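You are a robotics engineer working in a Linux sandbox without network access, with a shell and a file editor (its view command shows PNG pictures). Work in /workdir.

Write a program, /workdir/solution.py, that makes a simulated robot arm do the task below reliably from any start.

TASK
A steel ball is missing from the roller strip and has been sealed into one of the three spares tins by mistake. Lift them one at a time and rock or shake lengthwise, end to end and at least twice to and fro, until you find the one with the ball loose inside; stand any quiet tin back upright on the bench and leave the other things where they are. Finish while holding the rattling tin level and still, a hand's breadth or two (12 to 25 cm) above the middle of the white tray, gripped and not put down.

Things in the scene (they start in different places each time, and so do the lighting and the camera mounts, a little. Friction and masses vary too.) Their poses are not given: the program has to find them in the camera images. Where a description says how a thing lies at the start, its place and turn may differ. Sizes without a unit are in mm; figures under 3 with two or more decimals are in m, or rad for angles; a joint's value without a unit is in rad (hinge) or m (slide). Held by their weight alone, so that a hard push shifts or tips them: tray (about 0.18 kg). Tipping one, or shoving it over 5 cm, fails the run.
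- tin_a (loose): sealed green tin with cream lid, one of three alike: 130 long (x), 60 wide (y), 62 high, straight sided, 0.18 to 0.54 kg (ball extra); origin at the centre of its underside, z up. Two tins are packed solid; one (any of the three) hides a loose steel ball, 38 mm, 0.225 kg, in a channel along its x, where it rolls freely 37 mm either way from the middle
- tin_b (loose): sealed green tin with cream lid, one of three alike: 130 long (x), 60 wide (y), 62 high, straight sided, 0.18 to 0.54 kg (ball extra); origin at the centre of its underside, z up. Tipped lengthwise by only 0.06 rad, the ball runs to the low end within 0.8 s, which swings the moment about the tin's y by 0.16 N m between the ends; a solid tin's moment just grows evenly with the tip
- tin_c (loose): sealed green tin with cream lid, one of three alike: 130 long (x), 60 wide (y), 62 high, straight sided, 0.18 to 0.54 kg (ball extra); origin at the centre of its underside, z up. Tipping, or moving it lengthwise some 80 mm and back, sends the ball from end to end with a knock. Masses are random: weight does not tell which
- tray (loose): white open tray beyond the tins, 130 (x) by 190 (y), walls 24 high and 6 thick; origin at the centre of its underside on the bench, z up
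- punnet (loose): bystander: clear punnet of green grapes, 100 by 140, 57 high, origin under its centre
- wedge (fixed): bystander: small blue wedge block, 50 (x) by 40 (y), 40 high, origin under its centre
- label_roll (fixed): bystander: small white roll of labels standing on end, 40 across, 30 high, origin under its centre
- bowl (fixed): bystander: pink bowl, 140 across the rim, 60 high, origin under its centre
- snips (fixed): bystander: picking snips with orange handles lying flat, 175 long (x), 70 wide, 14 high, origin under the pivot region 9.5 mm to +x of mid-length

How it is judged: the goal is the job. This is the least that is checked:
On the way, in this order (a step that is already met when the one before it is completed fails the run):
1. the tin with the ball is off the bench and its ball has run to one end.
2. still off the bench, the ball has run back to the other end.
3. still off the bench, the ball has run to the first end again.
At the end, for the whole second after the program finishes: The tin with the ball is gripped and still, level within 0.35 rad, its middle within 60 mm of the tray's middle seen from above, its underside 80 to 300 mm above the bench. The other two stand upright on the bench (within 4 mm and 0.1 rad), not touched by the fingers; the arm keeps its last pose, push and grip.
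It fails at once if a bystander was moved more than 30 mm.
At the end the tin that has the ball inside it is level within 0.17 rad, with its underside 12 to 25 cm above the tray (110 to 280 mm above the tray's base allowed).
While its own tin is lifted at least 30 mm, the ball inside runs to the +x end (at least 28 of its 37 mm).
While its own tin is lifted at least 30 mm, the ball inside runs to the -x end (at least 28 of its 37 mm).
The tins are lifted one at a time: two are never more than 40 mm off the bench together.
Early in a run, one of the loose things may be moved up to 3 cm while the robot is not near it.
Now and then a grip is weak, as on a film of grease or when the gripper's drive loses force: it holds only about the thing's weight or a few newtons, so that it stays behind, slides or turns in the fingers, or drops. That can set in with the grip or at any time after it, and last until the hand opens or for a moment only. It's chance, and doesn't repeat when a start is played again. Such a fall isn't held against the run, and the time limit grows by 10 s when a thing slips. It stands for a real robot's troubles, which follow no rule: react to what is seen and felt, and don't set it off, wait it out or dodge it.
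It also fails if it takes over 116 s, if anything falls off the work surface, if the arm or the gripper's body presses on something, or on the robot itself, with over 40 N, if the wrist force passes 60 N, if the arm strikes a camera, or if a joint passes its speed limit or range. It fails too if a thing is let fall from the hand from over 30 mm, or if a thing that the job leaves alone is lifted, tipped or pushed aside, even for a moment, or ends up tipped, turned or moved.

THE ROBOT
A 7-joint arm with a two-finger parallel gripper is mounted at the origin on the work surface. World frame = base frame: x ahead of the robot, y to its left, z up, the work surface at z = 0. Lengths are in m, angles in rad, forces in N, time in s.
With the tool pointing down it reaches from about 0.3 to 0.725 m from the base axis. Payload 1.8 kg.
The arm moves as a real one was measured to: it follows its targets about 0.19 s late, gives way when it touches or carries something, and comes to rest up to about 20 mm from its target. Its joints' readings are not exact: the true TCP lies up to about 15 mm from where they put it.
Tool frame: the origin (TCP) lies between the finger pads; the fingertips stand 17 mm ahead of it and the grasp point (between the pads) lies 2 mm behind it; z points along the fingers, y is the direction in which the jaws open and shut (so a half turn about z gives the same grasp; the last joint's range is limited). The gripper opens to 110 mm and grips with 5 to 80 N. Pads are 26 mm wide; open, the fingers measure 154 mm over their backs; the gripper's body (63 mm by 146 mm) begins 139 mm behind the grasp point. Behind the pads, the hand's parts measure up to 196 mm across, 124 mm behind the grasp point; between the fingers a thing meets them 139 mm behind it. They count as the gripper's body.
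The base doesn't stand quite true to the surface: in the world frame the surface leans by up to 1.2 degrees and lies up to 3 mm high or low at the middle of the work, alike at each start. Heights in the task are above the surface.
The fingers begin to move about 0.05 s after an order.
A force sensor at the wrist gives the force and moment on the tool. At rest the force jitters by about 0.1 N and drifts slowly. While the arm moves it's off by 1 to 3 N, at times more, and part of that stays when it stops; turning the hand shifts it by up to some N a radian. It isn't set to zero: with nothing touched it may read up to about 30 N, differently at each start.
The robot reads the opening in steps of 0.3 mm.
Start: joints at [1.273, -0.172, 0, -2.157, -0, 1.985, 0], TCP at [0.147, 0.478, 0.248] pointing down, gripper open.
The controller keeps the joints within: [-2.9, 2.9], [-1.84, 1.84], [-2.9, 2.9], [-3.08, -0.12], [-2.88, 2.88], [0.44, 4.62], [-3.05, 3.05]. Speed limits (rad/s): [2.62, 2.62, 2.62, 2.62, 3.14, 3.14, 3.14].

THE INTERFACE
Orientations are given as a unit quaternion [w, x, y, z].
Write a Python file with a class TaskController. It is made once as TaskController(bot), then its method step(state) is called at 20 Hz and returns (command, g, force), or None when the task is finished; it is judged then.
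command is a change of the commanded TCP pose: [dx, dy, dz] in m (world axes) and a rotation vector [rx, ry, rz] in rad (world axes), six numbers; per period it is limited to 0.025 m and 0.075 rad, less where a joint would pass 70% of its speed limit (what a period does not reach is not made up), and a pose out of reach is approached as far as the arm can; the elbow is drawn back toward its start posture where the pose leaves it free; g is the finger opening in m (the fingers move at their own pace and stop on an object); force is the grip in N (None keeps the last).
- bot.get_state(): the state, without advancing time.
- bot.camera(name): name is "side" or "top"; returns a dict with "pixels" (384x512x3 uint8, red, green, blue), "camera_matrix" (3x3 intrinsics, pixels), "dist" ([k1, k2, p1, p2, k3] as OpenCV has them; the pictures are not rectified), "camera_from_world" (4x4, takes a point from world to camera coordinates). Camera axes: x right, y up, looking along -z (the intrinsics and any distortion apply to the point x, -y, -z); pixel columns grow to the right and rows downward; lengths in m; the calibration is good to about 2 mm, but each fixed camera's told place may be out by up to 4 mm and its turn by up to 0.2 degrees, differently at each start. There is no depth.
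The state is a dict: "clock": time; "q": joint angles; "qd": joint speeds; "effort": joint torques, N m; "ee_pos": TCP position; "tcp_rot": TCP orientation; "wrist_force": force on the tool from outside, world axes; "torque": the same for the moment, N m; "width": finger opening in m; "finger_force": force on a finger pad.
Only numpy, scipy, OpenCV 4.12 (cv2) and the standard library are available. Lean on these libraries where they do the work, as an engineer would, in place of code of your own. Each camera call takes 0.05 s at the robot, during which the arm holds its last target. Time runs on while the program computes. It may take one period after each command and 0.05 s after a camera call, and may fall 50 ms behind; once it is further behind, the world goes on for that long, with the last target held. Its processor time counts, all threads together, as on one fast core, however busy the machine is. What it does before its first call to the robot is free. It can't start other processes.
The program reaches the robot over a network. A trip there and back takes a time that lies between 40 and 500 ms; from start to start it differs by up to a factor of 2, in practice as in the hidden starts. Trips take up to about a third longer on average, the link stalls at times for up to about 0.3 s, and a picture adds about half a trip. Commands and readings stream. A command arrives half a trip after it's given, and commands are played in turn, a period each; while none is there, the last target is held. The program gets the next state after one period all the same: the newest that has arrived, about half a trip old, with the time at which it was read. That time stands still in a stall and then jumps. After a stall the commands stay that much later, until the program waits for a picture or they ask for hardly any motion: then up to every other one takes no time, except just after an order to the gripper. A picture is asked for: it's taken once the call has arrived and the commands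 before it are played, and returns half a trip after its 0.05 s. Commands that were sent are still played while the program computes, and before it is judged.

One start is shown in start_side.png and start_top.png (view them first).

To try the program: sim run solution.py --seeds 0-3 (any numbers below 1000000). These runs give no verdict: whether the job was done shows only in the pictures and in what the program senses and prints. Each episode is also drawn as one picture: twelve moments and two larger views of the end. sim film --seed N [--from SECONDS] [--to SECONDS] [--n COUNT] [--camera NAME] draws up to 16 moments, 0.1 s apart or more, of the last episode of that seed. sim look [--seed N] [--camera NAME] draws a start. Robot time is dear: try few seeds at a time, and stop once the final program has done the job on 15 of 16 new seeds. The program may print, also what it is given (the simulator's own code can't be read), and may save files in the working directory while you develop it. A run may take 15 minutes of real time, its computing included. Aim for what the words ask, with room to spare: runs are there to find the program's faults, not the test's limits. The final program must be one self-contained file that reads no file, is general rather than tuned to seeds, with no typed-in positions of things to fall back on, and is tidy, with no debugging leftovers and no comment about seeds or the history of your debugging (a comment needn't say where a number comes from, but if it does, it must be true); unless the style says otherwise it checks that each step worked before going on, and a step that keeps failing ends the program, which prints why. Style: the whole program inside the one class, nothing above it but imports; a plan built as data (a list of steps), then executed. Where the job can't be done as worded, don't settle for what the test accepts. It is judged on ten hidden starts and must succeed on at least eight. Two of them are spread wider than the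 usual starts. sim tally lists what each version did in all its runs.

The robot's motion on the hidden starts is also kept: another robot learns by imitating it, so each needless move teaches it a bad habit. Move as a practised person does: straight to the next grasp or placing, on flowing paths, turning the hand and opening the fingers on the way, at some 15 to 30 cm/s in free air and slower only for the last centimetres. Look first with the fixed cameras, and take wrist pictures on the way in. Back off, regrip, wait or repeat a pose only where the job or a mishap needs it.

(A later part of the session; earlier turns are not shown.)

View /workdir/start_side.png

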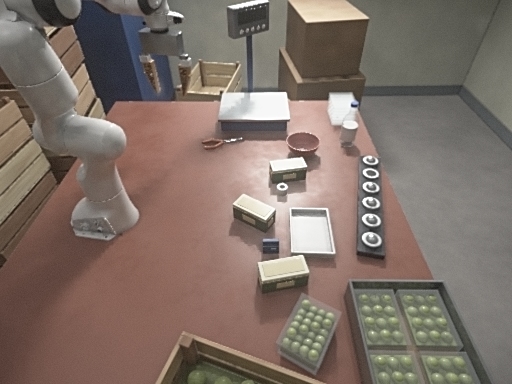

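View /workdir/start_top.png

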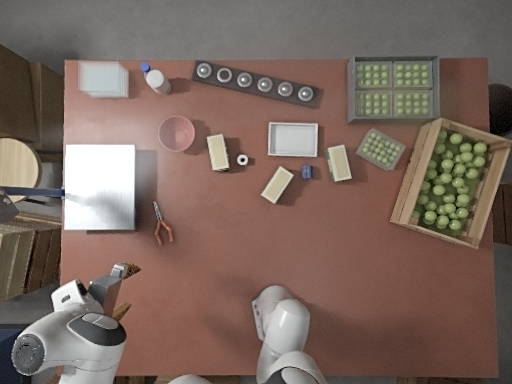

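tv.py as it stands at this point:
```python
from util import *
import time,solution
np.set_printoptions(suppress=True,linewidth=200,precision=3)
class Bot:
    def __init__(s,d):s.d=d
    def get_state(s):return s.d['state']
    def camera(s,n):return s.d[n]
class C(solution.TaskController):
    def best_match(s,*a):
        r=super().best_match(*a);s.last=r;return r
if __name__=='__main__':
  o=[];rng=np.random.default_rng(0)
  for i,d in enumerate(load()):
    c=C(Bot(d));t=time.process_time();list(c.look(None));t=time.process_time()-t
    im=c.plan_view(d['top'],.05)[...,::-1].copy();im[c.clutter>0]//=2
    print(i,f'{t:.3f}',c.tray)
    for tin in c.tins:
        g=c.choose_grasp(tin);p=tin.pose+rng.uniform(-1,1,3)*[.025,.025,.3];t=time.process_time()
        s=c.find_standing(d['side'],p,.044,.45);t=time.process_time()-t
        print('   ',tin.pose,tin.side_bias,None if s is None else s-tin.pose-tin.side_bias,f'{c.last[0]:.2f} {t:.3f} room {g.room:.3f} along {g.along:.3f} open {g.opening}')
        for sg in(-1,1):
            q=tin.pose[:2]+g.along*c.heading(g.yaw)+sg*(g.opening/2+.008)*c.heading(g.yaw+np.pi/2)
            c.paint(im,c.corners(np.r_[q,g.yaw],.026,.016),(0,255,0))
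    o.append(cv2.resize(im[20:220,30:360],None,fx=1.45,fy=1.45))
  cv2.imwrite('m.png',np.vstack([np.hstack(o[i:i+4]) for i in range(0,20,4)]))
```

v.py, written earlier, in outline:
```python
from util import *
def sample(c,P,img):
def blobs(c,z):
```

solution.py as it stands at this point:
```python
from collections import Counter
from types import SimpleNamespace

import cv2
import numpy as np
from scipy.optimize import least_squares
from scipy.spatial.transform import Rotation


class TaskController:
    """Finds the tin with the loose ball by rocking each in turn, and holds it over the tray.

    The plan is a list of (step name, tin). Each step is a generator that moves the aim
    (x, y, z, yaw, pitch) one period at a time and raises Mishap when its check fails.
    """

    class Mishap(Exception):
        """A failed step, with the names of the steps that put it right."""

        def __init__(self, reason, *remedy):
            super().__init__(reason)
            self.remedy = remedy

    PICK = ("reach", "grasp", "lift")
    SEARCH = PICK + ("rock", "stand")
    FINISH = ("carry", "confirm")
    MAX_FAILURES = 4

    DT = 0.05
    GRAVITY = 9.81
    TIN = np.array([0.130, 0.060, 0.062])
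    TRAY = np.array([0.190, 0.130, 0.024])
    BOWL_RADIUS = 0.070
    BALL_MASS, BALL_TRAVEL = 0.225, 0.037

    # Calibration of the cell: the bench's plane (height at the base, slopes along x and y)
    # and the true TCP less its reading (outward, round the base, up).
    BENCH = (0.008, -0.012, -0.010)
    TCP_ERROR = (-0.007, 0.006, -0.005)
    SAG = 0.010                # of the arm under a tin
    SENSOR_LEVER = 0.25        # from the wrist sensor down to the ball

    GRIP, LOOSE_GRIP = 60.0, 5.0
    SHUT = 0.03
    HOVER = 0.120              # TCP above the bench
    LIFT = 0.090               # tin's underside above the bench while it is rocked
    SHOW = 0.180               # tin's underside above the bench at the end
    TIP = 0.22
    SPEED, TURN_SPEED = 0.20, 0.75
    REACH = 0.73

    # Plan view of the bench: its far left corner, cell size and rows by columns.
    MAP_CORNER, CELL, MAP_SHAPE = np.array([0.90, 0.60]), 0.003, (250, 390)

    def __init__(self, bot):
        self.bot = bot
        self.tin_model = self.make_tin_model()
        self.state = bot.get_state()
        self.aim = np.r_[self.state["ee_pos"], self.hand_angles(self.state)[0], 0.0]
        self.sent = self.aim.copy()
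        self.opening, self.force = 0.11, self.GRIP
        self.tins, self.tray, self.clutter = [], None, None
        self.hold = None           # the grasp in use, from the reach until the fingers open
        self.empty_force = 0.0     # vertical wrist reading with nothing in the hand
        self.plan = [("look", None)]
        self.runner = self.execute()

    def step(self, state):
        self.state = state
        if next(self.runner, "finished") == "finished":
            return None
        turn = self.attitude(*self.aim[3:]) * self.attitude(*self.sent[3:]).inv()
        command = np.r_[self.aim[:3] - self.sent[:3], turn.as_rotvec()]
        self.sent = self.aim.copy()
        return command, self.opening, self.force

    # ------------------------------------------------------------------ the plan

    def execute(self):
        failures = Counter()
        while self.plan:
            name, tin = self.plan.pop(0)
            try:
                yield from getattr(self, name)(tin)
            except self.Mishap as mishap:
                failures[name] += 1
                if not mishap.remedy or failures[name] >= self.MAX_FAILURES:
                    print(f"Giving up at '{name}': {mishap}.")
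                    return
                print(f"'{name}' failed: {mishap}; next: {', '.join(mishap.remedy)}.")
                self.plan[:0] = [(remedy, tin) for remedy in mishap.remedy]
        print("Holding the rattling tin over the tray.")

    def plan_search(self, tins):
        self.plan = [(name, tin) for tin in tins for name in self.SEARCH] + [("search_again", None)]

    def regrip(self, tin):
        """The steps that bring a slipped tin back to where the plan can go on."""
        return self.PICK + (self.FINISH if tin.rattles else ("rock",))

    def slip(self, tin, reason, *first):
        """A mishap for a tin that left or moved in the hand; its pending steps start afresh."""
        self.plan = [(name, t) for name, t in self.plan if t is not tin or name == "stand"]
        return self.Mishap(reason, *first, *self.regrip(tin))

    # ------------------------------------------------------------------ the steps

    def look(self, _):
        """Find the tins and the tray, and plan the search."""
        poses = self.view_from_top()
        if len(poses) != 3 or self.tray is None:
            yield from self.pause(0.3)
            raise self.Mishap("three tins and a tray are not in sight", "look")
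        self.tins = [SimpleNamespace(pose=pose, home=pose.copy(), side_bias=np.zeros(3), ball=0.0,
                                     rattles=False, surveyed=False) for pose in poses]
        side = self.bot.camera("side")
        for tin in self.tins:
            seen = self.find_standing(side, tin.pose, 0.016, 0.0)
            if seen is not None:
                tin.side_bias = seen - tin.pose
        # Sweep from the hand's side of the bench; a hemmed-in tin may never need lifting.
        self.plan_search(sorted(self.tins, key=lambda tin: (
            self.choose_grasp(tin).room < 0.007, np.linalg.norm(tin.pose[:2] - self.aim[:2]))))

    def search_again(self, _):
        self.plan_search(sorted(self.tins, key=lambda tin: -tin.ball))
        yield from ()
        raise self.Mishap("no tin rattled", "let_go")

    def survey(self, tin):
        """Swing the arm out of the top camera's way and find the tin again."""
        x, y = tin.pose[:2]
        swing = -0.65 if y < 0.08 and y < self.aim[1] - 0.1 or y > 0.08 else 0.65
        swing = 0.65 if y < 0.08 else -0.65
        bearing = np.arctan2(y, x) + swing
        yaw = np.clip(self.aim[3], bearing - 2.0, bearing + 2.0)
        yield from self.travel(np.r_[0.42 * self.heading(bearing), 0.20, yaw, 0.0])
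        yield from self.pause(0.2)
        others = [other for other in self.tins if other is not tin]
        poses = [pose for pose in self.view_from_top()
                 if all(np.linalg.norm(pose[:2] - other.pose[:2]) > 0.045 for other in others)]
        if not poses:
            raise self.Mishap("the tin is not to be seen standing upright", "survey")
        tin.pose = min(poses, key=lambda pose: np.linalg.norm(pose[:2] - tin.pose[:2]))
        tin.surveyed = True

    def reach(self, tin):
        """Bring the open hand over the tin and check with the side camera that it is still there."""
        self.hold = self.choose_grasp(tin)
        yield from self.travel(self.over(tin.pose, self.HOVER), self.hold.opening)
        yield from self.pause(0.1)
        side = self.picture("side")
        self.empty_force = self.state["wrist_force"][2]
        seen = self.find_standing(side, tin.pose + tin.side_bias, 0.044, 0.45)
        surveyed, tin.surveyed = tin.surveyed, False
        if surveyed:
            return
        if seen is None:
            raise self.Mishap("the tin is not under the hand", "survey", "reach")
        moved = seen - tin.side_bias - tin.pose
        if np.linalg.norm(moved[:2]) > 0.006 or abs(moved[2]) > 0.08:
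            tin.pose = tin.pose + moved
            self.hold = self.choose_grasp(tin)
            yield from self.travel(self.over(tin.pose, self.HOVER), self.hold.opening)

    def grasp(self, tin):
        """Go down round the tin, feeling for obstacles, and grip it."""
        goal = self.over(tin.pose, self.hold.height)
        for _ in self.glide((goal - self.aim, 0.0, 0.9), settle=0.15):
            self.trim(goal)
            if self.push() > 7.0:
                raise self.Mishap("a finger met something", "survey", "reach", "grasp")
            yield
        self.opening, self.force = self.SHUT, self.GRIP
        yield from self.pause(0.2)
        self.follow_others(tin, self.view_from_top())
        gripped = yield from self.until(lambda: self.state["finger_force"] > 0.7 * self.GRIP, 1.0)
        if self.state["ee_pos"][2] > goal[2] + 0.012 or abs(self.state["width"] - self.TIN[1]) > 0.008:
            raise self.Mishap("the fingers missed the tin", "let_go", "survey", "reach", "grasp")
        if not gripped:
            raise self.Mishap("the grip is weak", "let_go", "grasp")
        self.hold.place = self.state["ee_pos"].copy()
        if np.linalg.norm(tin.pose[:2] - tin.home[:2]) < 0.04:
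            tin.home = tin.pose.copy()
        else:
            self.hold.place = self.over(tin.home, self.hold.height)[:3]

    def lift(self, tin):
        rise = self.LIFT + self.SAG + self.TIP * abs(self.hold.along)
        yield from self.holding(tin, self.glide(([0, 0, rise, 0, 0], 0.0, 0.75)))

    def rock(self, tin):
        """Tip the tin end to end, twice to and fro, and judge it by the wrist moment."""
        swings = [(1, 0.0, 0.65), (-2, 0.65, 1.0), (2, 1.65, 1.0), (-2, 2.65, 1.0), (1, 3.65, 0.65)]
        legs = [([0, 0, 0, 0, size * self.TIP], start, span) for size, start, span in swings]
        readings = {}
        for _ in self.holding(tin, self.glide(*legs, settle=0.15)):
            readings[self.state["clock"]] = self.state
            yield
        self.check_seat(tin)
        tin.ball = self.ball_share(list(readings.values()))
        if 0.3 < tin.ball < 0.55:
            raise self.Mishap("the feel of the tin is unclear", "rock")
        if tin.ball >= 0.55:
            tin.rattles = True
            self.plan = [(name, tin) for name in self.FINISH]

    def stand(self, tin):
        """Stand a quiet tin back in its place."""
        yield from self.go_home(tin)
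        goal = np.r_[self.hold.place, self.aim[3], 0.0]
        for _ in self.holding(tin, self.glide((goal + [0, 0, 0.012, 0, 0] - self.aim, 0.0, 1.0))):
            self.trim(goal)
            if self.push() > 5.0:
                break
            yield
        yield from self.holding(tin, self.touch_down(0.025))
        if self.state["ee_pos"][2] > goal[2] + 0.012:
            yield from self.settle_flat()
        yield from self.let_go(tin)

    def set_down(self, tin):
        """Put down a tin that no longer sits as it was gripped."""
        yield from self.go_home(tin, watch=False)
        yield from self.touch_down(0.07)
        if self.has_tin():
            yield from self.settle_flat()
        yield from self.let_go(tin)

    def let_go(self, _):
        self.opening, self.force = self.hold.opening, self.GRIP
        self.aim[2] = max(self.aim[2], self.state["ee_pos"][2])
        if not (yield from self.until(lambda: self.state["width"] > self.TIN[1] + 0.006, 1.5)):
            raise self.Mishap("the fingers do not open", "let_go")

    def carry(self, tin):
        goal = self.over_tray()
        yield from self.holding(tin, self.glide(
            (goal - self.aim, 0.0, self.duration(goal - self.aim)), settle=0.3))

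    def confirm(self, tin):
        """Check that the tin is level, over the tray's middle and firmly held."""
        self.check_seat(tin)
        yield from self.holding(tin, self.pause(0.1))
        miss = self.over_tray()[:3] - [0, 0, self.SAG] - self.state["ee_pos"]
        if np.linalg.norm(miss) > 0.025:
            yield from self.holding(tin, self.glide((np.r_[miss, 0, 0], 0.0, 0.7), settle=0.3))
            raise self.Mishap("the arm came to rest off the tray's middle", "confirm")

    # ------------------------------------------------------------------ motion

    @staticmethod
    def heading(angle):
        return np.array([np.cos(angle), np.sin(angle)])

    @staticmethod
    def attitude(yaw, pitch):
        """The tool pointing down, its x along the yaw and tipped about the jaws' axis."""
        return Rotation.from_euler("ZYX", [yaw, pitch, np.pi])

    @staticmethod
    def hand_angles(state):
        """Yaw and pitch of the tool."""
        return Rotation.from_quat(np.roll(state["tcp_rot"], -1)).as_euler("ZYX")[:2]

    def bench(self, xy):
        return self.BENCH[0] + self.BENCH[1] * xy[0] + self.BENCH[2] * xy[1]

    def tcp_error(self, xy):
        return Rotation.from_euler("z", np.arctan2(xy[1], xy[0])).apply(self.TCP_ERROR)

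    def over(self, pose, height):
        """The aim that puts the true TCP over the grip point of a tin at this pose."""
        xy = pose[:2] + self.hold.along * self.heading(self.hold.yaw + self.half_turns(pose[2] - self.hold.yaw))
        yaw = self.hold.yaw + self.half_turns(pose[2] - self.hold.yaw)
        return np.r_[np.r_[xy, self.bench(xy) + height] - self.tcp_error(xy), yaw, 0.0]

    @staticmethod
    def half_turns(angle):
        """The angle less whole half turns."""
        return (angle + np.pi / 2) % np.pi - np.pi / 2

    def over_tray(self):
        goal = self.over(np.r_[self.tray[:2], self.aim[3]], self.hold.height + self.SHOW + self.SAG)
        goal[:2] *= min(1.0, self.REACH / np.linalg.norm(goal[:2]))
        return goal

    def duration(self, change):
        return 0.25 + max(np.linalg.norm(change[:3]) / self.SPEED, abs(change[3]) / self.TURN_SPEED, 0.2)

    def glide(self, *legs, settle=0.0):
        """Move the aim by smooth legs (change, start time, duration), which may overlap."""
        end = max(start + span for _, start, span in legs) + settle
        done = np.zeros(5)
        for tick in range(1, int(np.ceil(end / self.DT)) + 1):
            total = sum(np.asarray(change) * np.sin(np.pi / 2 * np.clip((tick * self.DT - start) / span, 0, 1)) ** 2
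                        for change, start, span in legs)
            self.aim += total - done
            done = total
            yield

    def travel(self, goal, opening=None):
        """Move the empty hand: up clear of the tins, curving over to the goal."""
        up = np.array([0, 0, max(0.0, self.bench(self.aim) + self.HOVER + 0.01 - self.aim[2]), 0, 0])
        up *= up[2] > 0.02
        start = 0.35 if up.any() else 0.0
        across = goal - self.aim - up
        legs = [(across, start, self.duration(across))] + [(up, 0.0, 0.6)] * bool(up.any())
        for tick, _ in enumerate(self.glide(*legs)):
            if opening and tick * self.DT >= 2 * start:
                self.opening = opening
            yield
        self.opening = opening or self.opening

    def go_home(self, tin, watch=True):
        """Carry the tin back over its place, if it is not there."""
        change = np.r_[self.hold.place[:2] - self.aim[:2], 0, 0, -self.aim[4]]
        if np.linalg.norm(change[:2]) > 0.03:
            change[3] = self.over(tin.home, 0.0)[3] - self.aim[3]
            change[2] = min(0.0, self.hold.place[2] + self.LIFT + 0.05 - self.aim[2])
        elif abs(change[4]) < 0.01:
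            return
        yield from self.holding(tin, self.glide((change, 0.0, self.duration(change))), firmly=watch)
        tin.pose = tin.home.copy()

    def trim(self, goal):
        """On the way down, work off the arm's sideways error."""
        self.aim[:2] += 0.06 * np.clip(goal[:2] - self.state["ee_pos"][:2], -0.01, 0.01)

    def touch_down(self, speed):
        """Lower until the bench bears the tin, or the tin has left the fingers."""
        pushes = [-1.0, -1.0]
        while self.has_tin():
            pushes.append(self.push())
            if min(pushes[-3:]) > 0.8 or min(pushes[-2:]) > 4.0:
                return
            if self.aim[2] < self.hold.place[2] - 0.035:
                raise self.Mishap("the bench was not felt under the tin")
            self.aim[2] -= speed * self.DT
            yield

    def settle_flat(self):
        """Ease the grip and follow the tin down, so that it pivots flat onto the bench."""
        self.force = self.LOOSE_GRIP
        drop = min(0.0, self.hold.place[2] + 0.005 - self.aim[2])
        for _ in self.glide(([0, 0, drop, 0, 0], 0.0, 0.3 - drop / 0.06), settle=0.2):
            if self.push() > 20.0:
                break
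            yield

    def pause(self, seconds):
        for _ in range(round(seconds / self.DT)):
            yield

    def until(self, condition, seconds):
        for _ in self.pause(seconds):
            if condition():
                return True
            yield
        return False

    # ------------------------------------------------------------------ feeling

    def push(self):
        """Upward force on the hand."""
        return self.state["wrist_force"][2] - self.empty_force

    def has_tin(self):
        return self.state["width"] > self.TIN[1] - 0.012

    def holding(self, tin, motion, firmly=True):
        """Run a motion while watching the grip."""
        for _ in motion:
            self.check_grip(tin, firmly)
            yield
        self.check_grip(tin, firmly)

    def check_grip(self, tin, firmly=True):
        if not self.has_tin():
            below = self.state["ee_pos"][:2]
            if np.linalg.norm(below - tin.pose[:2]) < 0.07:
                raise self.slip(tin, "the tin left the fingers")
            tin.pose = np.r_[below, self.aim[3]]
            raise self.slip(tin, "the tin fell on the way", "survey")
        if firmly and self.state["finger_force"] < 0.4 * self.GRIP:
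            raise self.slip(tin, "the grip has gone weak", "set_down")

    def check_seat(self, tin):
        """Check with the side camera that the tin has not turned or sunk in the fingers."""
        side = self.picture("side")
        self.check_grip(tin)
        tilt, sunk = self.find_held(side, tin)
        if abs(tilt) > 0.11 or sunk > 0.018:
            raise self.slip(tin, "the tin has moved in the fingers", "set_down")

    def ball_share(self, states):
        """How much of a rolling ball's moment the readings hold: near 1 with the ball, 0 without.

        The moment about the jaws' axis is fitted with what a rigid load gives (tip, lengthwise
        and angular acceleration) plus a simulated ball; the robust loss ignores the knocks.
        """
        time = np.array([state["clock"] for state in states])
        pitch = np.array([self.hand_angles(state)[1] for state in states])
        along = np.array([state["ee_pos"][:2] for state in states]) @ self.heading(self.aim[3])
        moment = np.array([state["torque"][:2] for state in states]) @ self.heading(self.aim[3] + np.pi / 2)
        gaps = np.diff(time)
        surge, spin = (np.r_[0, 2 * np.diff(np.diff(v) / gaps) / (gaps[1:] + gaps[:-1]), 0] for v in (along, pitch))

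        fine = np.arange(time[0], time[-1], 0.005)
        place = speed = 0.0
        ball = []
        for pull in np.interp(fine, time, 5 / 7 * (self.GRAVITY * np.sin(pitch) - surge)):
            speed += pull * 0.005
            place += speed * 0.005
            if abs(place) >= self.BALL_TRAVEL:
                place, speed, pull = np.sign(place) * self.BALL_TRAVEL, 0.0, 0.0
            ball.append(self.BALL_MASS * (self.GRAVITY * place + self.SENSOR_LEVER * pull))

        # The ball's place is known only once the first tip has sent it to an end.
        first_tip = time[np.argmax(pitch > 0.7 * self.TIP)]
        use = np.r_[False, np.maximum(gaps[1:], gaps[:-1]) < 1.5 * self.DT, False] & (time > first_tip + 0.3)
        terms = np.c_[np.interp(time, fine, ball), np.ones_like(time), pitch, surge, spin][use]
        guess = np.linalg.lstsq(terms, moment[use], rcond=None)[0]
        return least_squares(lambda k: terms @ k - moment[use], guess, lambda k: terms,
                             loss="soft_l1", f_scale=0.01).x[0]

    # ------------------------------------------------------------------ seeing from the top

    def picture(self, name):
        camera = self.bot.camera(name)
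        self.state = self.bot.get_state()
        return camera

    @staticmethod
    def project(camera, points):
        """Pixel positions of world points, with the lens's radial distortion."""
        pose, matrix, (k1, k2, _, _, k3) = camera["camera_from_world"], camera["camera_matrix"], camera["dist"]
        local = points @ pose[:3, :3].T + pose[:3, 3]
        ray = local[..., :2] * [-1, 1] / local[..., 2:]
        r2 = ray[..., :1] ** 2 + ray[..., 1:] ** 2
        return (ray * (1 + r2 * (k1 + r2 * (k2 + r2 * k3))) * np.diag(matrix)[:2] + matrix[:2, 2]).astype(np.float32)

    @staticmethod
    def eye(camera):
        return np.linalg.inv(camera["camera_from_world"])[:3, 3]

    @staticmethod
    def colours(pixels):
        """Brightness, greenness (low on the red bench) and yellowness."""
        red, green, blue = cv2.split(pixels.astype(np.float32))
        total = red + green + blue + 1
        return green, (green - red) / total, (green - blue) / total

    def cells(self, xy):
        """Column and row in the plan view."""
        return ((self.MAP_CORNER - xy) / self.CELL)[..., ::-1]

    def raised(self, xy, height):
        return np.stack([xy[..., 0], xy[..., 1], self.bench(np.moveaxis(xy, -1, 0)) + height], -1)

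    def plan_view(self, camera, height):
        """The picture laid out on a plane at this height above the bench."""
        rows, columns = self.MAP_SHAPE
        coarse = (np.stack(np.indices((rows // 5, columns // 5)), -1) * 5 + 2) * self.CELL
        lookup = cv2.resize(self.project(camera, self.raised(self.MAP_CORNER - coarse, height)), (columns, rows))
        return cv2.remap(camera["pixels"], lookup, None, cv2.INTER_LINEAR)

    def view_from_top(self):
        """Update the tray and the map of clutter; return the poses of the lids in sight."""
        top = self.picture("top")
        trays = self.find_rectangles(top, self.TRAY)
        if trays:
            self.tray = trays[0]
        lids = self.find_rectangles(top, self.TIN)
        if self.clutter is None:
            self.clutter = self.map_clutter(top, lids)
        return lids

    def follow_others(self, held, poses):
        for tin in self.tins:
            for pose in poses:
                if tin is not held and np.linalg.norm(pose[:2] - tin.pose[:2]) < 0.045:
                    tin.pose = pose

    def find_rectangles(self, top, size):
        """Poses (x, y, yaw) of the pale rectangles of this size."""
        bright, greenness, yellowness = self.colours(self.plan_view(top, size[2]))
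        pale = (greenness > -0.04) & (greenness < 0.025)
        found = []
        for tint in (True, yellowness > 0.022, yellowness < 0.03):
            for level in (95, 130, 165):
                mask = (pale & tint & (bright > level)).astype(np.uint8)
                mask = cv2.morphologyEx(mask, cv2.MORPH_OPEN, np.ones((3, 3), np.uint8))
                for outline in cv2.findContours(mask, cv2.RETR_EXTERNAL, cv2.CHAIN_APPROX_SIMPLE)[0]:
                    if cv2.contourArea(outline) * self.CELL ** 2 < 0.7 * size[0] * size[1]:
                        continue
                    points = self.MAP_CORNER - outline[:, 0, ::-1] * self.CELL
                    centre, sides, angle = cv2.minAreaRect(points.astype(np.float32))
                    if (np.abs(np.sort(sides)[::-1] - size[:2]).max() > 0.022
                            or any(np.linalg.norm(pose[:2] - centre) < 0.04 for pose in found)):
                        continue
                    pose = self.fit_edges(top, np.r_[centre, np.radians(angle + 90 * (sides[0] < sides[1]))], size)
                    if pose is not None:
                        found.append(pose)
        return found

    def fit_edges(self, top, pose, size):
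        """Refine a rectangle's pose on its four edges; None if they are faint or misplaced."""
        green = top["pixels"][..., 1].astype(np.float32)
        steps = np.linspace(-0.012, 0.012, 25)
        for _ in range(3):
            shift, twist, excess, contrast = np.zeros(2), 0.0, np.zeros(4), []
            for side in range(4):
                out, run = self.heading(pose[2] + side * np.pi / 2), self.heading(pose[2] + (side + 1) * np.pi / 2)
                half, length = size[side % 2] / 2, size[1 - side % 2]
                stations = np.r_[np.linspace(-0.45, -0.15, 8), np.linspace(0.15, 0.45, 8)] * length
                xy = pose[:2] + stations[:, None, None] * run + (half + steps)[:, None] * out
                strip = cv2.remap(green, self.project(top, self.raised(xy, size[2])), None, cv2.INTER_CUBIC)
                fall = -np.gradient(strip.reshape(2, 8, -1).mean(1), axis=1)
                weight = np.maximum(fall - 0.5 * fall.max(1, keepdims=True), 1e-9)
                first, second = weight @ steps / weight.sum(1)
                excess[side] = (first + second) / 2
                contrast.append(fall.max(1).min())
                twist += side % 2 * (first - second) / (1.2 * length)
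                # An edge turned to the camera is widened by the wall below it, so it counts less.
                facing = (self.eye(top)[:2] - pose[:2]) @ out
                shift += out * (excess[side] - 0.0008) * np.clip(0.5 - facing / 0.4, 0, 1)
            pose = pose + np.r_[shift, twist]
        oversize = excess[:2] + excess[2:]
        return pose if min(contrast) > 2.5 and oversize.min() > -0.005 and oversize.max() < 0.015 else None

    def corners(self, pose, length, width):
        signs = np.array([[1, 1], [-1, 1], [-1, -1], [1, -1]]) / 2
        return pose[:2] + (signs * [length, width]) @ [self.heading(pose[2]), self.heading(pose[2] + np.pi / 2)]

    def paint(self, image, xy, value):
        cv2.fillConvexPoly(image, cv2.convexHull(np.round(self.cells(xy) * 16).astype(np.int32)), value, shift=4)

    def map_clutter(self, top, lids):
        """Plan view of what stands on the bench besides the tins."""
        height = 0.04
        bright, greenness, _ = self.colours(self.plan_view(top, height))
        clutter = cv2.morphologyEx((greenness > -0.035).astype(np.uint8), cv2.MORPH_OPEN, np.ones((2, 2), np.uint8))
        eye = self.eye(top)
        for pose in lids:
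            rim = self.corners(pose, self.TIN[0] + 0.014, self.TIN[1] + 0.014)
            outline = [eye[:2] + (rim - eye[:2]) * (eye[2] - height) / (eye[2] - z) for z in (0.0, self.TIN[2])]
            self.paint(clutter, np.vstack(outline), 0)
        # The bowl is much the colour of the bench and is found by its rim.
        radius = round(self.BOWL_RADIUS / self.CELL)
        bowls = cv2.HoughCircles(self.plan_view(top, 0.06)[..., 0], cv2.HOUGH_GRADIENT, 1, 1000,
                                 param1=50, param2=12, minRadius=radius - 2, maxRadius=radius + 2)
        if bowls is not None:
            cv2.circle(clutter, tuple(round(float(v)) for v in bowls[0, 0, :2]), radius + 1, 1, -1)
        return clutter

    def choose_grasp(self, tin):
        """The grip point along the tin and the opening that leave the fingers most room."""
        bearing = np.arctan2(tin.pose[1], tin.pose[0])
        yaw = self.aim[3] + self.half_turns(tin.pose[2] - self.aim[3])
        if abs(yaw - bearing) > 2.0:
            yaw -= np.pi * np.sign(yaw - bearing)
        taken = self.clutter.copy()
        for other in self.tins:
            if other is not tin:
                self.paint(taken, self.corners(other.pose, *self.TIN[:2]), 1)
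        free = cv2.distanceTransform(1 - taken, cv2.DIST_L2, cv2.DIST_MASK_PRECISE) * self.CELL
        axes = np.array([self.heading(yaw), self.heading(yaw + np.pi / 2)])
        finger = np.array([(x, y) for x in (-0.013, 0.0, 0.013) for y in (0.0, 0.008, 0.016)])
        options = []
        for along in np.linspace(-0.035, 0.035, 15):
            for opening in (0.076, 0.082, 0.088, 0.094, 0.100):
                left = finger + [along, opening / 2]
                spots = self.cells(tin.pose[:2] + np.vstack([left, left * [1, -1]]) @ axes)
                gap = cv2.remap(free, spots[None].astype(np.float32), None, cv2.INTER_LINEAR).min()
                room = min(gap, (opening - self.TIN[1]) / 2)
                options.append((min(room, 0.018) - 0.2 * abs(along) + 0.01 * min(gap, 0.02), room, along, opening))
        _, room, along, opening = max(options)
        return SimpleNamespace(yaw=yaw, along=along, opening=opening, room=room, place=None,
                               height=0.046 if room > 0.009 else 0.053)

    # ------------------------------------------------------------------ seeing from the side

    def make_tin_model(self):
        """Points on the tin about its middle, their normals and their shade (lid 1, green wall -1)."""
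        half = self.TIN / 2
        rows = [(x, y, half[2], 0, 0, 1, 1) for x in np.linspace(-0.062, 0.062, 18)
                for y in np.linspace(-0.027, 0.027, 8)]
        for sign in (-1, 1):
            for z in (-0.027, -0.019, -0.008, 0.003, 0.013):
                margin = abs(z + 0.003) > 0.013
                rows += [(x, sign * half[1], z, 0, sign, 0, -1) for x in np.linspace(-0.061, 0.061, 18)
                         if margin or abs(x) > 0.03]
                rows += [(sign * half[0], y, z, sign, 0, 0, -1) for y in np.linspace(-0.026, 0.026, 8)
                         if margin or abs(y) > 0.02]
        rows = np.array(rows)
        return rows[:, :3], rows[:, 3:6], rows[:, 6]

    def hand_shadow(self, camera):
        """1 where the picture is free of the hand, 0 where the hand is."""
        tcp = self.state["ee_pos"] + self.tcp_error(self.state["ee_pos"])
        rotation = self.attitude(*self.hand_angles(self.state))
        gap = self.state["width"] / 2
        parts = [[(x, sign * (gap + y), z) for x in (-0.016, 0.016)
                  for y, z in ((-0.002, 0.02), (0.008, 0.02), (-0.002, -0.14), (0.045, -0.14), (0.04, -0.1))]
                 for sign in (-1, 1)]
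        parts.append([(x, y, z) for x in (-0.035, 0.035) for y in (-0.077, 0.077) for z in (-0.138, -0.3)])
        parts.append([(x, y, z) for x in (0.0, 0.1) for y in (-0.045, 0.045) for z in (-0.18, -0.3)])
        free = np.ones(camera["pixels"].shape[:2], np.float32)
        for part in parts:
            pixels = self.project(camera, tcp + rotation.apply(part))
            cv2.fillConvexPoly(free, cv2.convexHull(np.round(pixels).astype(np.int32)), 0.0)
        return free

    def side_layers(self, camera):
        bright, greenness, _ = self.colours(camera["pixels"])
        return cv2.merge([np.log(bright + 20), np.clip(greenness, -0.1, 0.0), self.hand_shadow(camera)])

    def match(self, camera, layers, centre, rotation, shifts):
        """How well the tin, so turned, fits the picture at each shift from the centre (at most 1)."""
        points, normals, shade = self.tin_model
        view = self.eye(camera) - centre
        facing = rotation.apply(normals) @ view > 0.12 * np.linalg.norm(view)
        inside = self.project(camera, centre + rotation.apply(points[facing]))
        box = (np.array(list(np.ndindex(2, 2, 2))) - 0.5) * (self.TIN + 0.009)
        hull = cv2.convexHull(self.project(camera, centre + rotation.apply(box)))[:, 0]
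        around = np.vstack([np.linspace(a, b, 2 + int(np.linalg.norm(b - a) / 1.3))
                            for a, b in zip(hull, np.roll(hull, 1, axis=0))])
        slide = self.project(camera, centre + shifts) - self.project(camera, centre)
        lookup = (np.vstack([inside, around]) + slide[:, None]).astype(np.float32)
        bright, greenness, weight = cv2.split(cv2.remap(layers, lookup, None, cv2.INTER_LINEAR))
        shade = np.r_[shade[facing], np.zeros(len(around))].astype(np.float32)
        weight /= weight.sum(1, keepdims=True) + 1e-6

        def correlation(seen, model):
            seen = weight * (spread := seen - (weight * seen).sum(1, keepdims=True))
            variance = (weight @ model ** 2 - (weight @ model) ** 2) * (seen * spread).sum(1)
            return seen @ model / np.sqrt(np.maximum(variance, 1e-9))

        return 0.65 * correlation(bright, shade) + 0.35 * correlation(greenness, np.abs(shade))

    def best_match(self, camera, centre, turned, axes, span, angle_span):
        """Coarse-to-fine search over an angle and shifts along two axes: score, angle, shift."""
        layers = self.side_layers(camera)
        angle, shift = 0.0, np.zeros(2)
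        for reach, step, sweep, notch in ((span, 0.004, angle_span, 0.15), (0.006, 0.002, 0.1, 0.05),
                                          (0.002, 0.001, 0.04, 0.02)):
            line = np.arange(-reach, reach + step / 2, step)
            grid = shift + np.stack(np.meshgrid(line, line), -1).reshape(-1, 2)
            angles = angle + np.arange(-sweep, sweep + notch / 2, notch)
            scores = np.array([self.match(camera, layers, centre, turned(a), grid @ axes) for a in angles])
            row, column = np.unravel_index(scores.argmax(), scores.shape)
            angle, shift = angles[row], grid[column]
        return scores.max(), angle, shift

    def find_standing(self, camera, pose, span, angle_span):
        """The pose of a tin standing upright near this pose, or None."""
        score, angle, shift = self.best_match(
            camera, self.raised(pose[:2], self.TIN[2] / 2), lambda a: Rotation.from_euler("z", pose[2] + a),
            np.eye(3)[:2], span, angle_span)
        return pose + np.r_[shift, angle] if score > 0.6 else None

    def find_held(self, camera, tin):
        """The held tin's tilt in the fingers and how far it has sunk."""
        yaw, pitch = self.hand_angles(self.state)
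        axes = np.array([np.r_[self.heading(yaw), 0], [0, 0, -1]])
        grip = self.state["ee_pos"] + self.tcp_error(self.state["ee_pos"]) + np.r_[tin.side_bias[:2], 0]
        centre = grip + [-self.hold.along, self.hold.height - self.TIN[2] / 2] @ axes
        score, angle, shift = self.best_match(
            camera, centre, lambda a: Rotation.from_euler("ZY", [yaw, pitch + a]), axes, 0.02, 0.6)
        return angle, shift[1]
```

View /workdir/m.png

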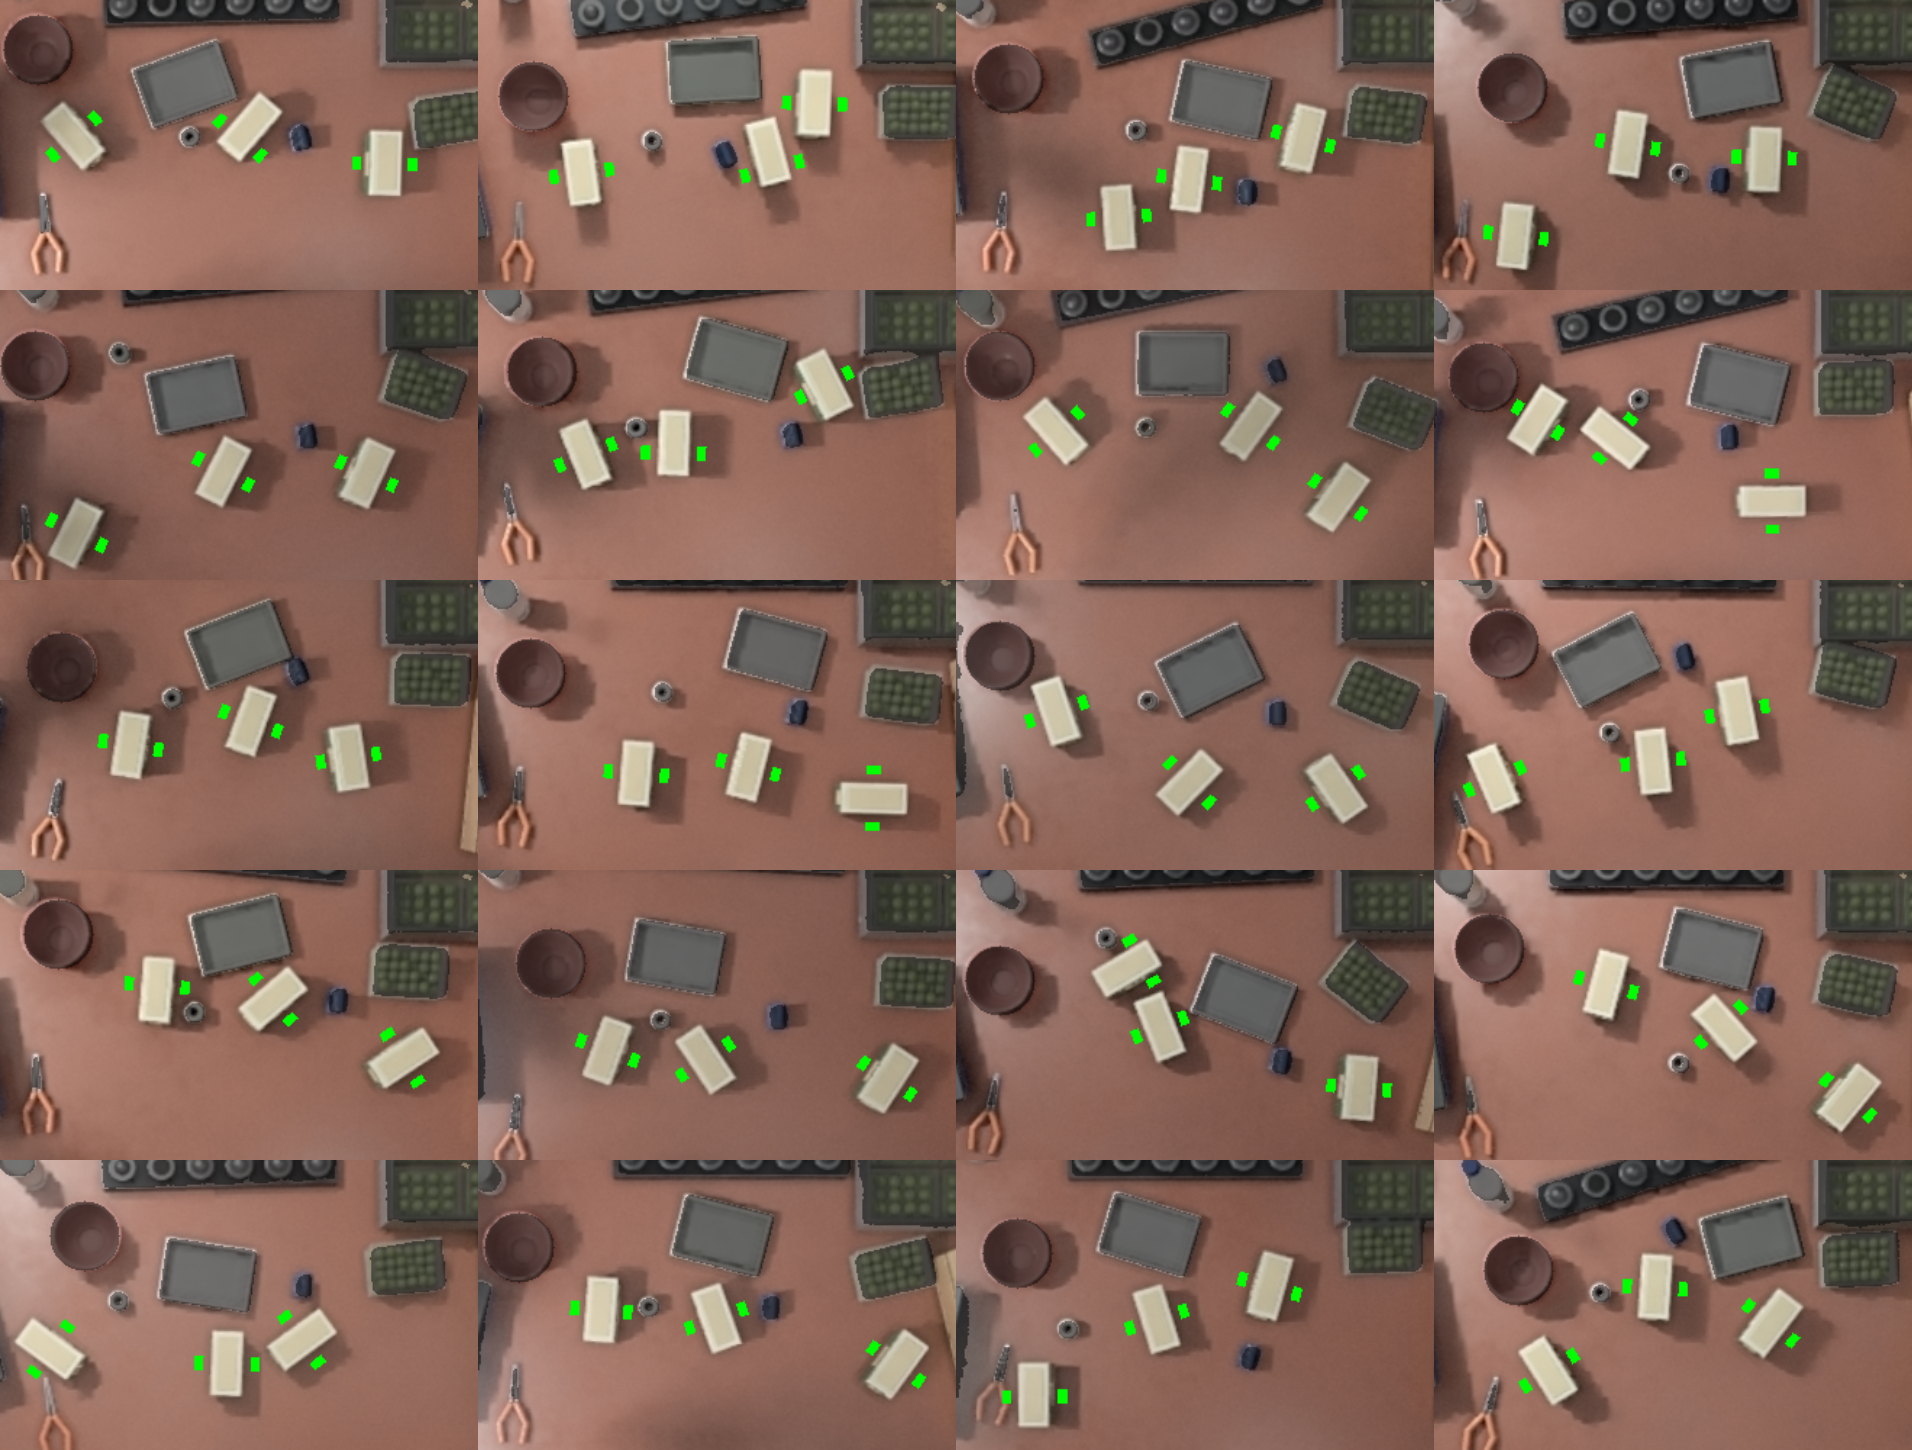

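```bash
cd /workdir; cat > t2.py <<'E'
from tv import *
import v
A=[];B=[];o=[]
for d in load():
    c=C(Bot(d));list(c.look(None));cam=d['side']
    _,gr,_=c.colours(c.plan_view(d['top'],.04))
    if len(o)<6:o.append(np.hstack([c.plan_view(d['top'],.04)[...,::-1]]+[np.dstack([np.uint8(m)*255]*3) for m in(c.clutter,gr>-.05,gr>-.065)]))
    for t in c.tins:
        p=v.refine(cam,t.pose,c.bench(t.pose)+.062,.13,.06,5)[0];p[2]=t.pose[2]
        R=Rot.from_euler('z',p[2]);o0=c.raised(p[:2],0.);e=R.inv().apply(c.eye(cam)-o0);e/=np.linalg.norm(e)
        z=np.arange(.08,-.015,-.001);x=np.arange(-.08,.08,.001);X,Z=np.meshgrid(x,z)
        if abs(e[1])>.5:A.append(cv2.remap(cam['pixels'],c.project(cam,o0+R.apply(np.stack([X,X*0+.03*np.sign(e[1]),Z],-1).reshape(-1,3))).reshape(*X.shape,2),None,1))
        if abs(e[0])>.4:B.append(cv2.remap(cam['pixels'],c.project(cam,o0+R.apply(np.stack([X*0+.065*np.sign(e[0]),X,Z],-1).reshape(-1,3))).reshape(*X.shape,2),None,1))
im=np.hstack([np.median(A,0),np.median(B,0)]).astype('u1')
print(np.c_[z,im[:,35,1],im[:,80,1],im[:,240,1]][::2])
cv2.imwrite('m.png',np.vstack([cv2.resize(im[...,::-1],(1560,463))]+o))
E
python3 t2.py
```

View /workdir/m.png

```text
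[[  0.08  234.    234.    224.   ]
 [  0.078 234.    234.    226.   ]
 [  0.076 232.    234.    230.   ]
 [  0.074 231.    229.    234.   ]
 [  0.072 233.    235.    240.   ]
 [  0.07  239.    240.    244.   ]
 [  0.068 245.    246.    248.   ]
 [  0.066 246.    249.    235.   ]
 [  0.064 231.    232.    215.   ]
 [  0.062 201.    200.    190.   ]
 [  0.06  164.    167.    165.   ]
 [  0.058 135.    140.    139.   ]
 [  0.056 128.    126.    128.   ]
 [  0.054 128.    127.    128.   ]
 [  0.052 126.    125.    119.   ]
 [  0.05  114.    111.    109.   ]
 [  0.048  94.     87.     91.   ]
 [  0.046  71.     65.     77.   ]
 [  0.044  62.     57.     68.   ]
 [  0.042  58.     57.     69.   ]
 [  0.04   57.     68.     79.   ]
 [  0.038  58.     89.     93.   ]
 [  0.036  60.    112.    111.   ]
 [  0.034  60.    123.    124.   ]
 [  0.032  61.    126.    126.   ]
 [  0.03   62.    124.    126.   ]
 [  0.028  62.    120.    121.   ]
 [  0.026  62.    120.    120.   ]
 [  0.024  63.    119.    119.   ]
 [  0.022  62.    117.    116.   ]
 [  0.02   60.    116.    112.   ]
 [  0.018  59.    111.    107.   ]
 [  0.016  57.    100.     95.   ]
 [  0.014  55.     83.     82.   ]
 [  0.012  54.     65.     71.   ]
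 [  0.01   55.     52.     58.   ]
 [  0.008  52.     45.     50.   ]
 [  0.006  50.     43.     49.   ]
 [  0.004  51.     43.     49.   ]
 [  0.002  56.     47.     52.   ]
 [ -0.     62.     58.     59.   ]
 [ -0.002  68.     67.     65.   ]
 [ -0.004  73.     74.     69.   ]
 [ -0.006  77.     76.     71.   ]
 [ -0.008  80.     79.     73.   ]
 [ -0.01   80.     79.     74.   ]
 [ -0.012  81.     80.     74.   ]
 [ -0.014  83.     81.     74.   ]]
```

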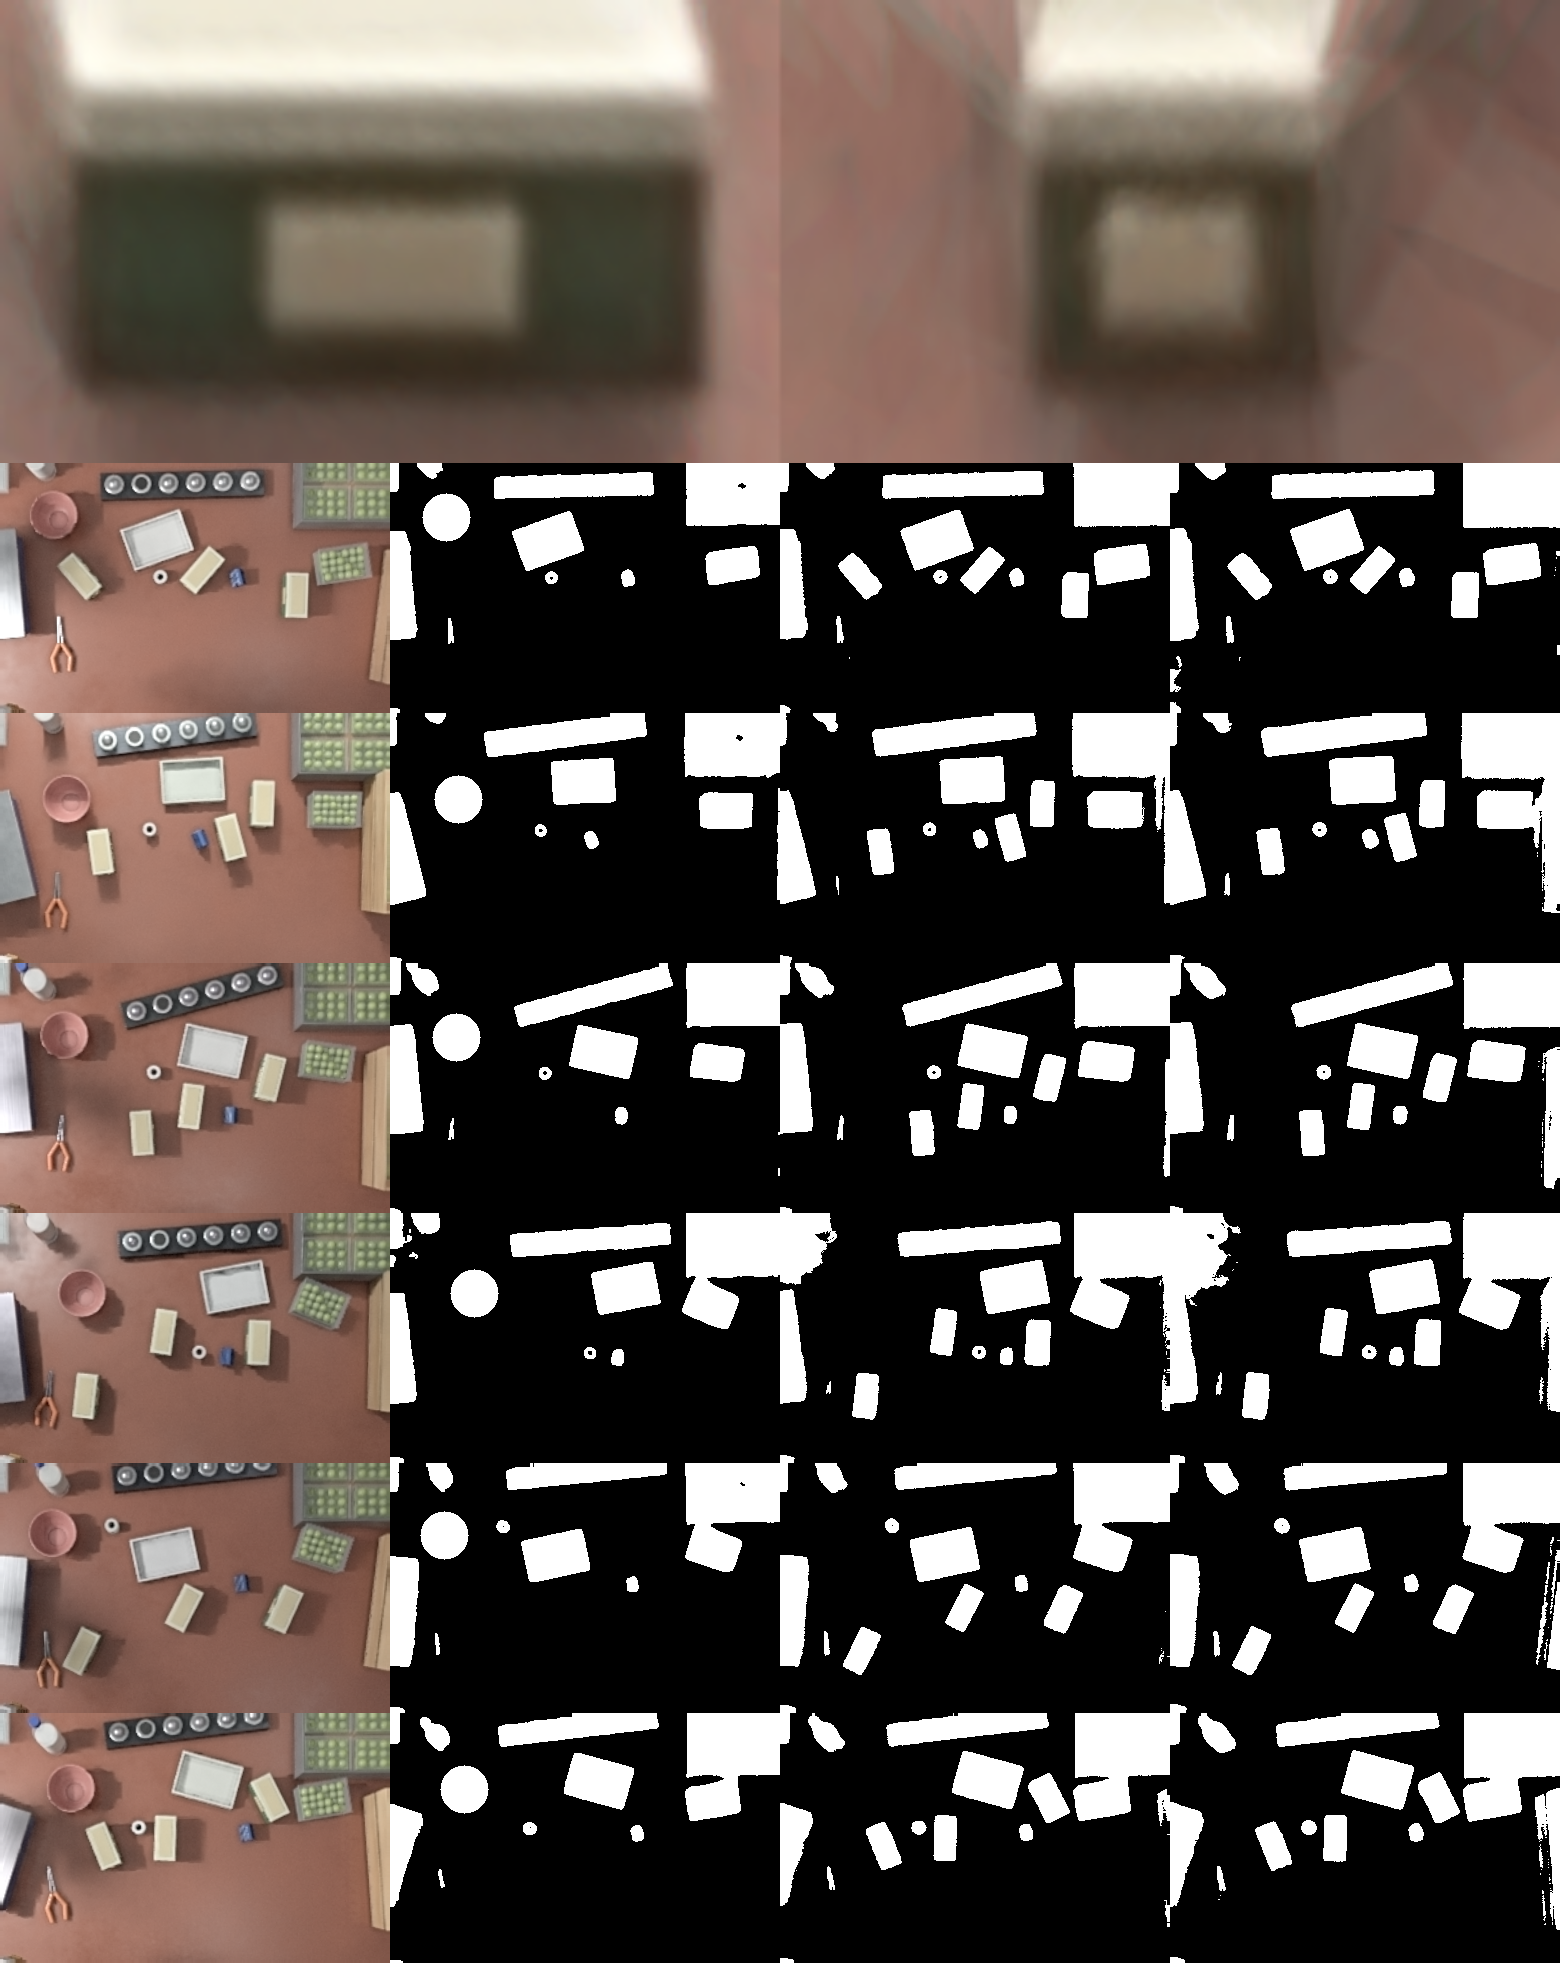

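```bash
cd /workdir; python3 - <<'E'
s=open('solution.py').read()
a=s.index('        """Points on the tin about');b=s.index('    def hand_shadow')
s=s[:a]+'''        """Points on the tin about its middle, their normals and their shade.

        The lid is pale (1), the walls are dark (-1), the lid's skirt and the labels lie between (0).
        """
        half = self.TIN / 2
        xs, ys, zs = (np.linspace(0.002 - h, h - 0.002, n) for h, n in zip(half, (18, 9, 11)))
        rows = [(x, y, half[2], 0, 0, 1, 1) for x in xs for y in ys]
        for sign in (-1, 1):
            for z in zs:
                skirt, band = z > 0.017, -0.017 < z < 0.007
                rows += [(x, sign * half[1], z, 0, sign, 0, 0 if skirt or band and abs(x) < 0.026 else -1) for x in xs]
                rows += [(sign * half[0], y, z, sign, 0, 0, 0 if skirt or band and abs(y) < 0.016 else -1) for y in ys]
        rows = np.array(rows)
        return rows[:, :3], rows[:, 3:6], rows[:, 6]

'''+s[b:]
s=s.replace('''        shade = np.r_[shade[facing], np.zeros(len(around))].astype(np.float32)
''','''        solid = np.r_[np.ones(len(inside)), np.zeros(len(around))].astype(np.float32)
        shade = np.r_[shade[facing], np.zeros(len(around))].astype(np.float32)
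''').replace('correlation(greenness, np.abs(shade))','correlation(greenness, solid)').replace('(greenness > -0.035)','(greenness > -0.05)')
s=s.replace('0.65 * correlation','0.75 * correlation').replace('0.35 * correlation','0.25 * correlation')
s=s.replace('''        swing = -0.65 if y < 0.08 and y < self.aim[1] - 0.1 or y > 0.08 else 0.65
''','')
s=s.replace('''        xy = pose[:2] + self.hold.along * self.heading(self.hold.yaw + self.half_turns(pose[2] - self.hold.yaw))
        yaw = self.hold.yaw + self.half_turns(pose[2] - self.hold.yaw)
''','''        yaw = self.hold.yaw + self.half_turns(pose[2] - self.hold.yaw)
        xy = pose[:2] + self.hold.along * self.heading(yaw)
''')
open('solution.py','w').write(s)
E
cat > t3.py <<'E'
from tv import *
from types import SimpleNamespace as NS
rng=np.random.default_rng(0);E=[]
for d in load():
    c=C(Bot(d));list(c.look(None))
    for tin in c.tins:
        p=tin.pose+rng.uniform(-1,1,3)*[.025,.025,.3];t=time.process_time();s=c.find_standing(d['side'],p,.044,.45);t=time.process_time()-t;sc=c.last[0]
        c.find_standing(d['side'],tin.pose-[.13,0,0],.044,.45)
        E.append(np.r_[s-tin.pose-tin.side_bias,tin.side_bias[2],s[2]-tin.pose[2],sc,c.last[0],t])
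E=np.array(E);print(E.std(0),abs(E).max(0),E.min(0),E.mean(0),sep='\n')
e=load('data/e*')[0];c=C(Bot(e['pics'][0]));list(c.look(None));T=sorted(c.tins,key=lambda t:-t.pose[1])
for i,p in enumerate(e['pics'][1:10]):
    c.state=p['state'];tin=T[i//3]
    if i%3==0: print('hover',c.find_standing(p['side'],tin.pose+tin.side_bias+[.02,.02,.2],.044,.45)-tin.pose-tin.side_bias,c.last[0])
    if i%3==2: c.hold=NS(along=0,height=.04);print('held',c.find_held(p['side'],tin),c.last)
E
OMP_NUM_THREADS=1 python3 t3.py
```

```text
[0.001 0.001 0.034 0.024 0.036 0.058 0.096 0.023]
[0.005 0.001 0.157 0.1   0.142 0.913 0.61  0.202]
[-0.005 -0.001 -0.142 -0.03  -0.142  0.653  0.139  0.098]
[-0.    -0.    -0.     0.002  0.002  0.83   0.42   0.157]
hover [ 0.001  0.001 -0.02 ] 0.7143003
held (np.float64(0.05000000000000013), np.float64(-0.006)) (np.float32(0.69506323), np.float64(0.05000000000000013), array([ 0.014, -0.006]))
hover [-0.001 -0.001 -0.   ] 0.6889794
held (np.float64(-0.049999999999999906), np.float64(-0.012)) (np.float32(0.5409898), np.float64(-0.049999999999999906), array([ 0.014, -0.012]))
hover [ 0.001 -0.002 -0.02 ] 0.81059444
held (np.float64(0.020000000000000108), np.float64(-0.01)) (np.float32(0.75849354), np.float64(0.020000000000000108), array([ 0.016, -0.01 ]))
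```

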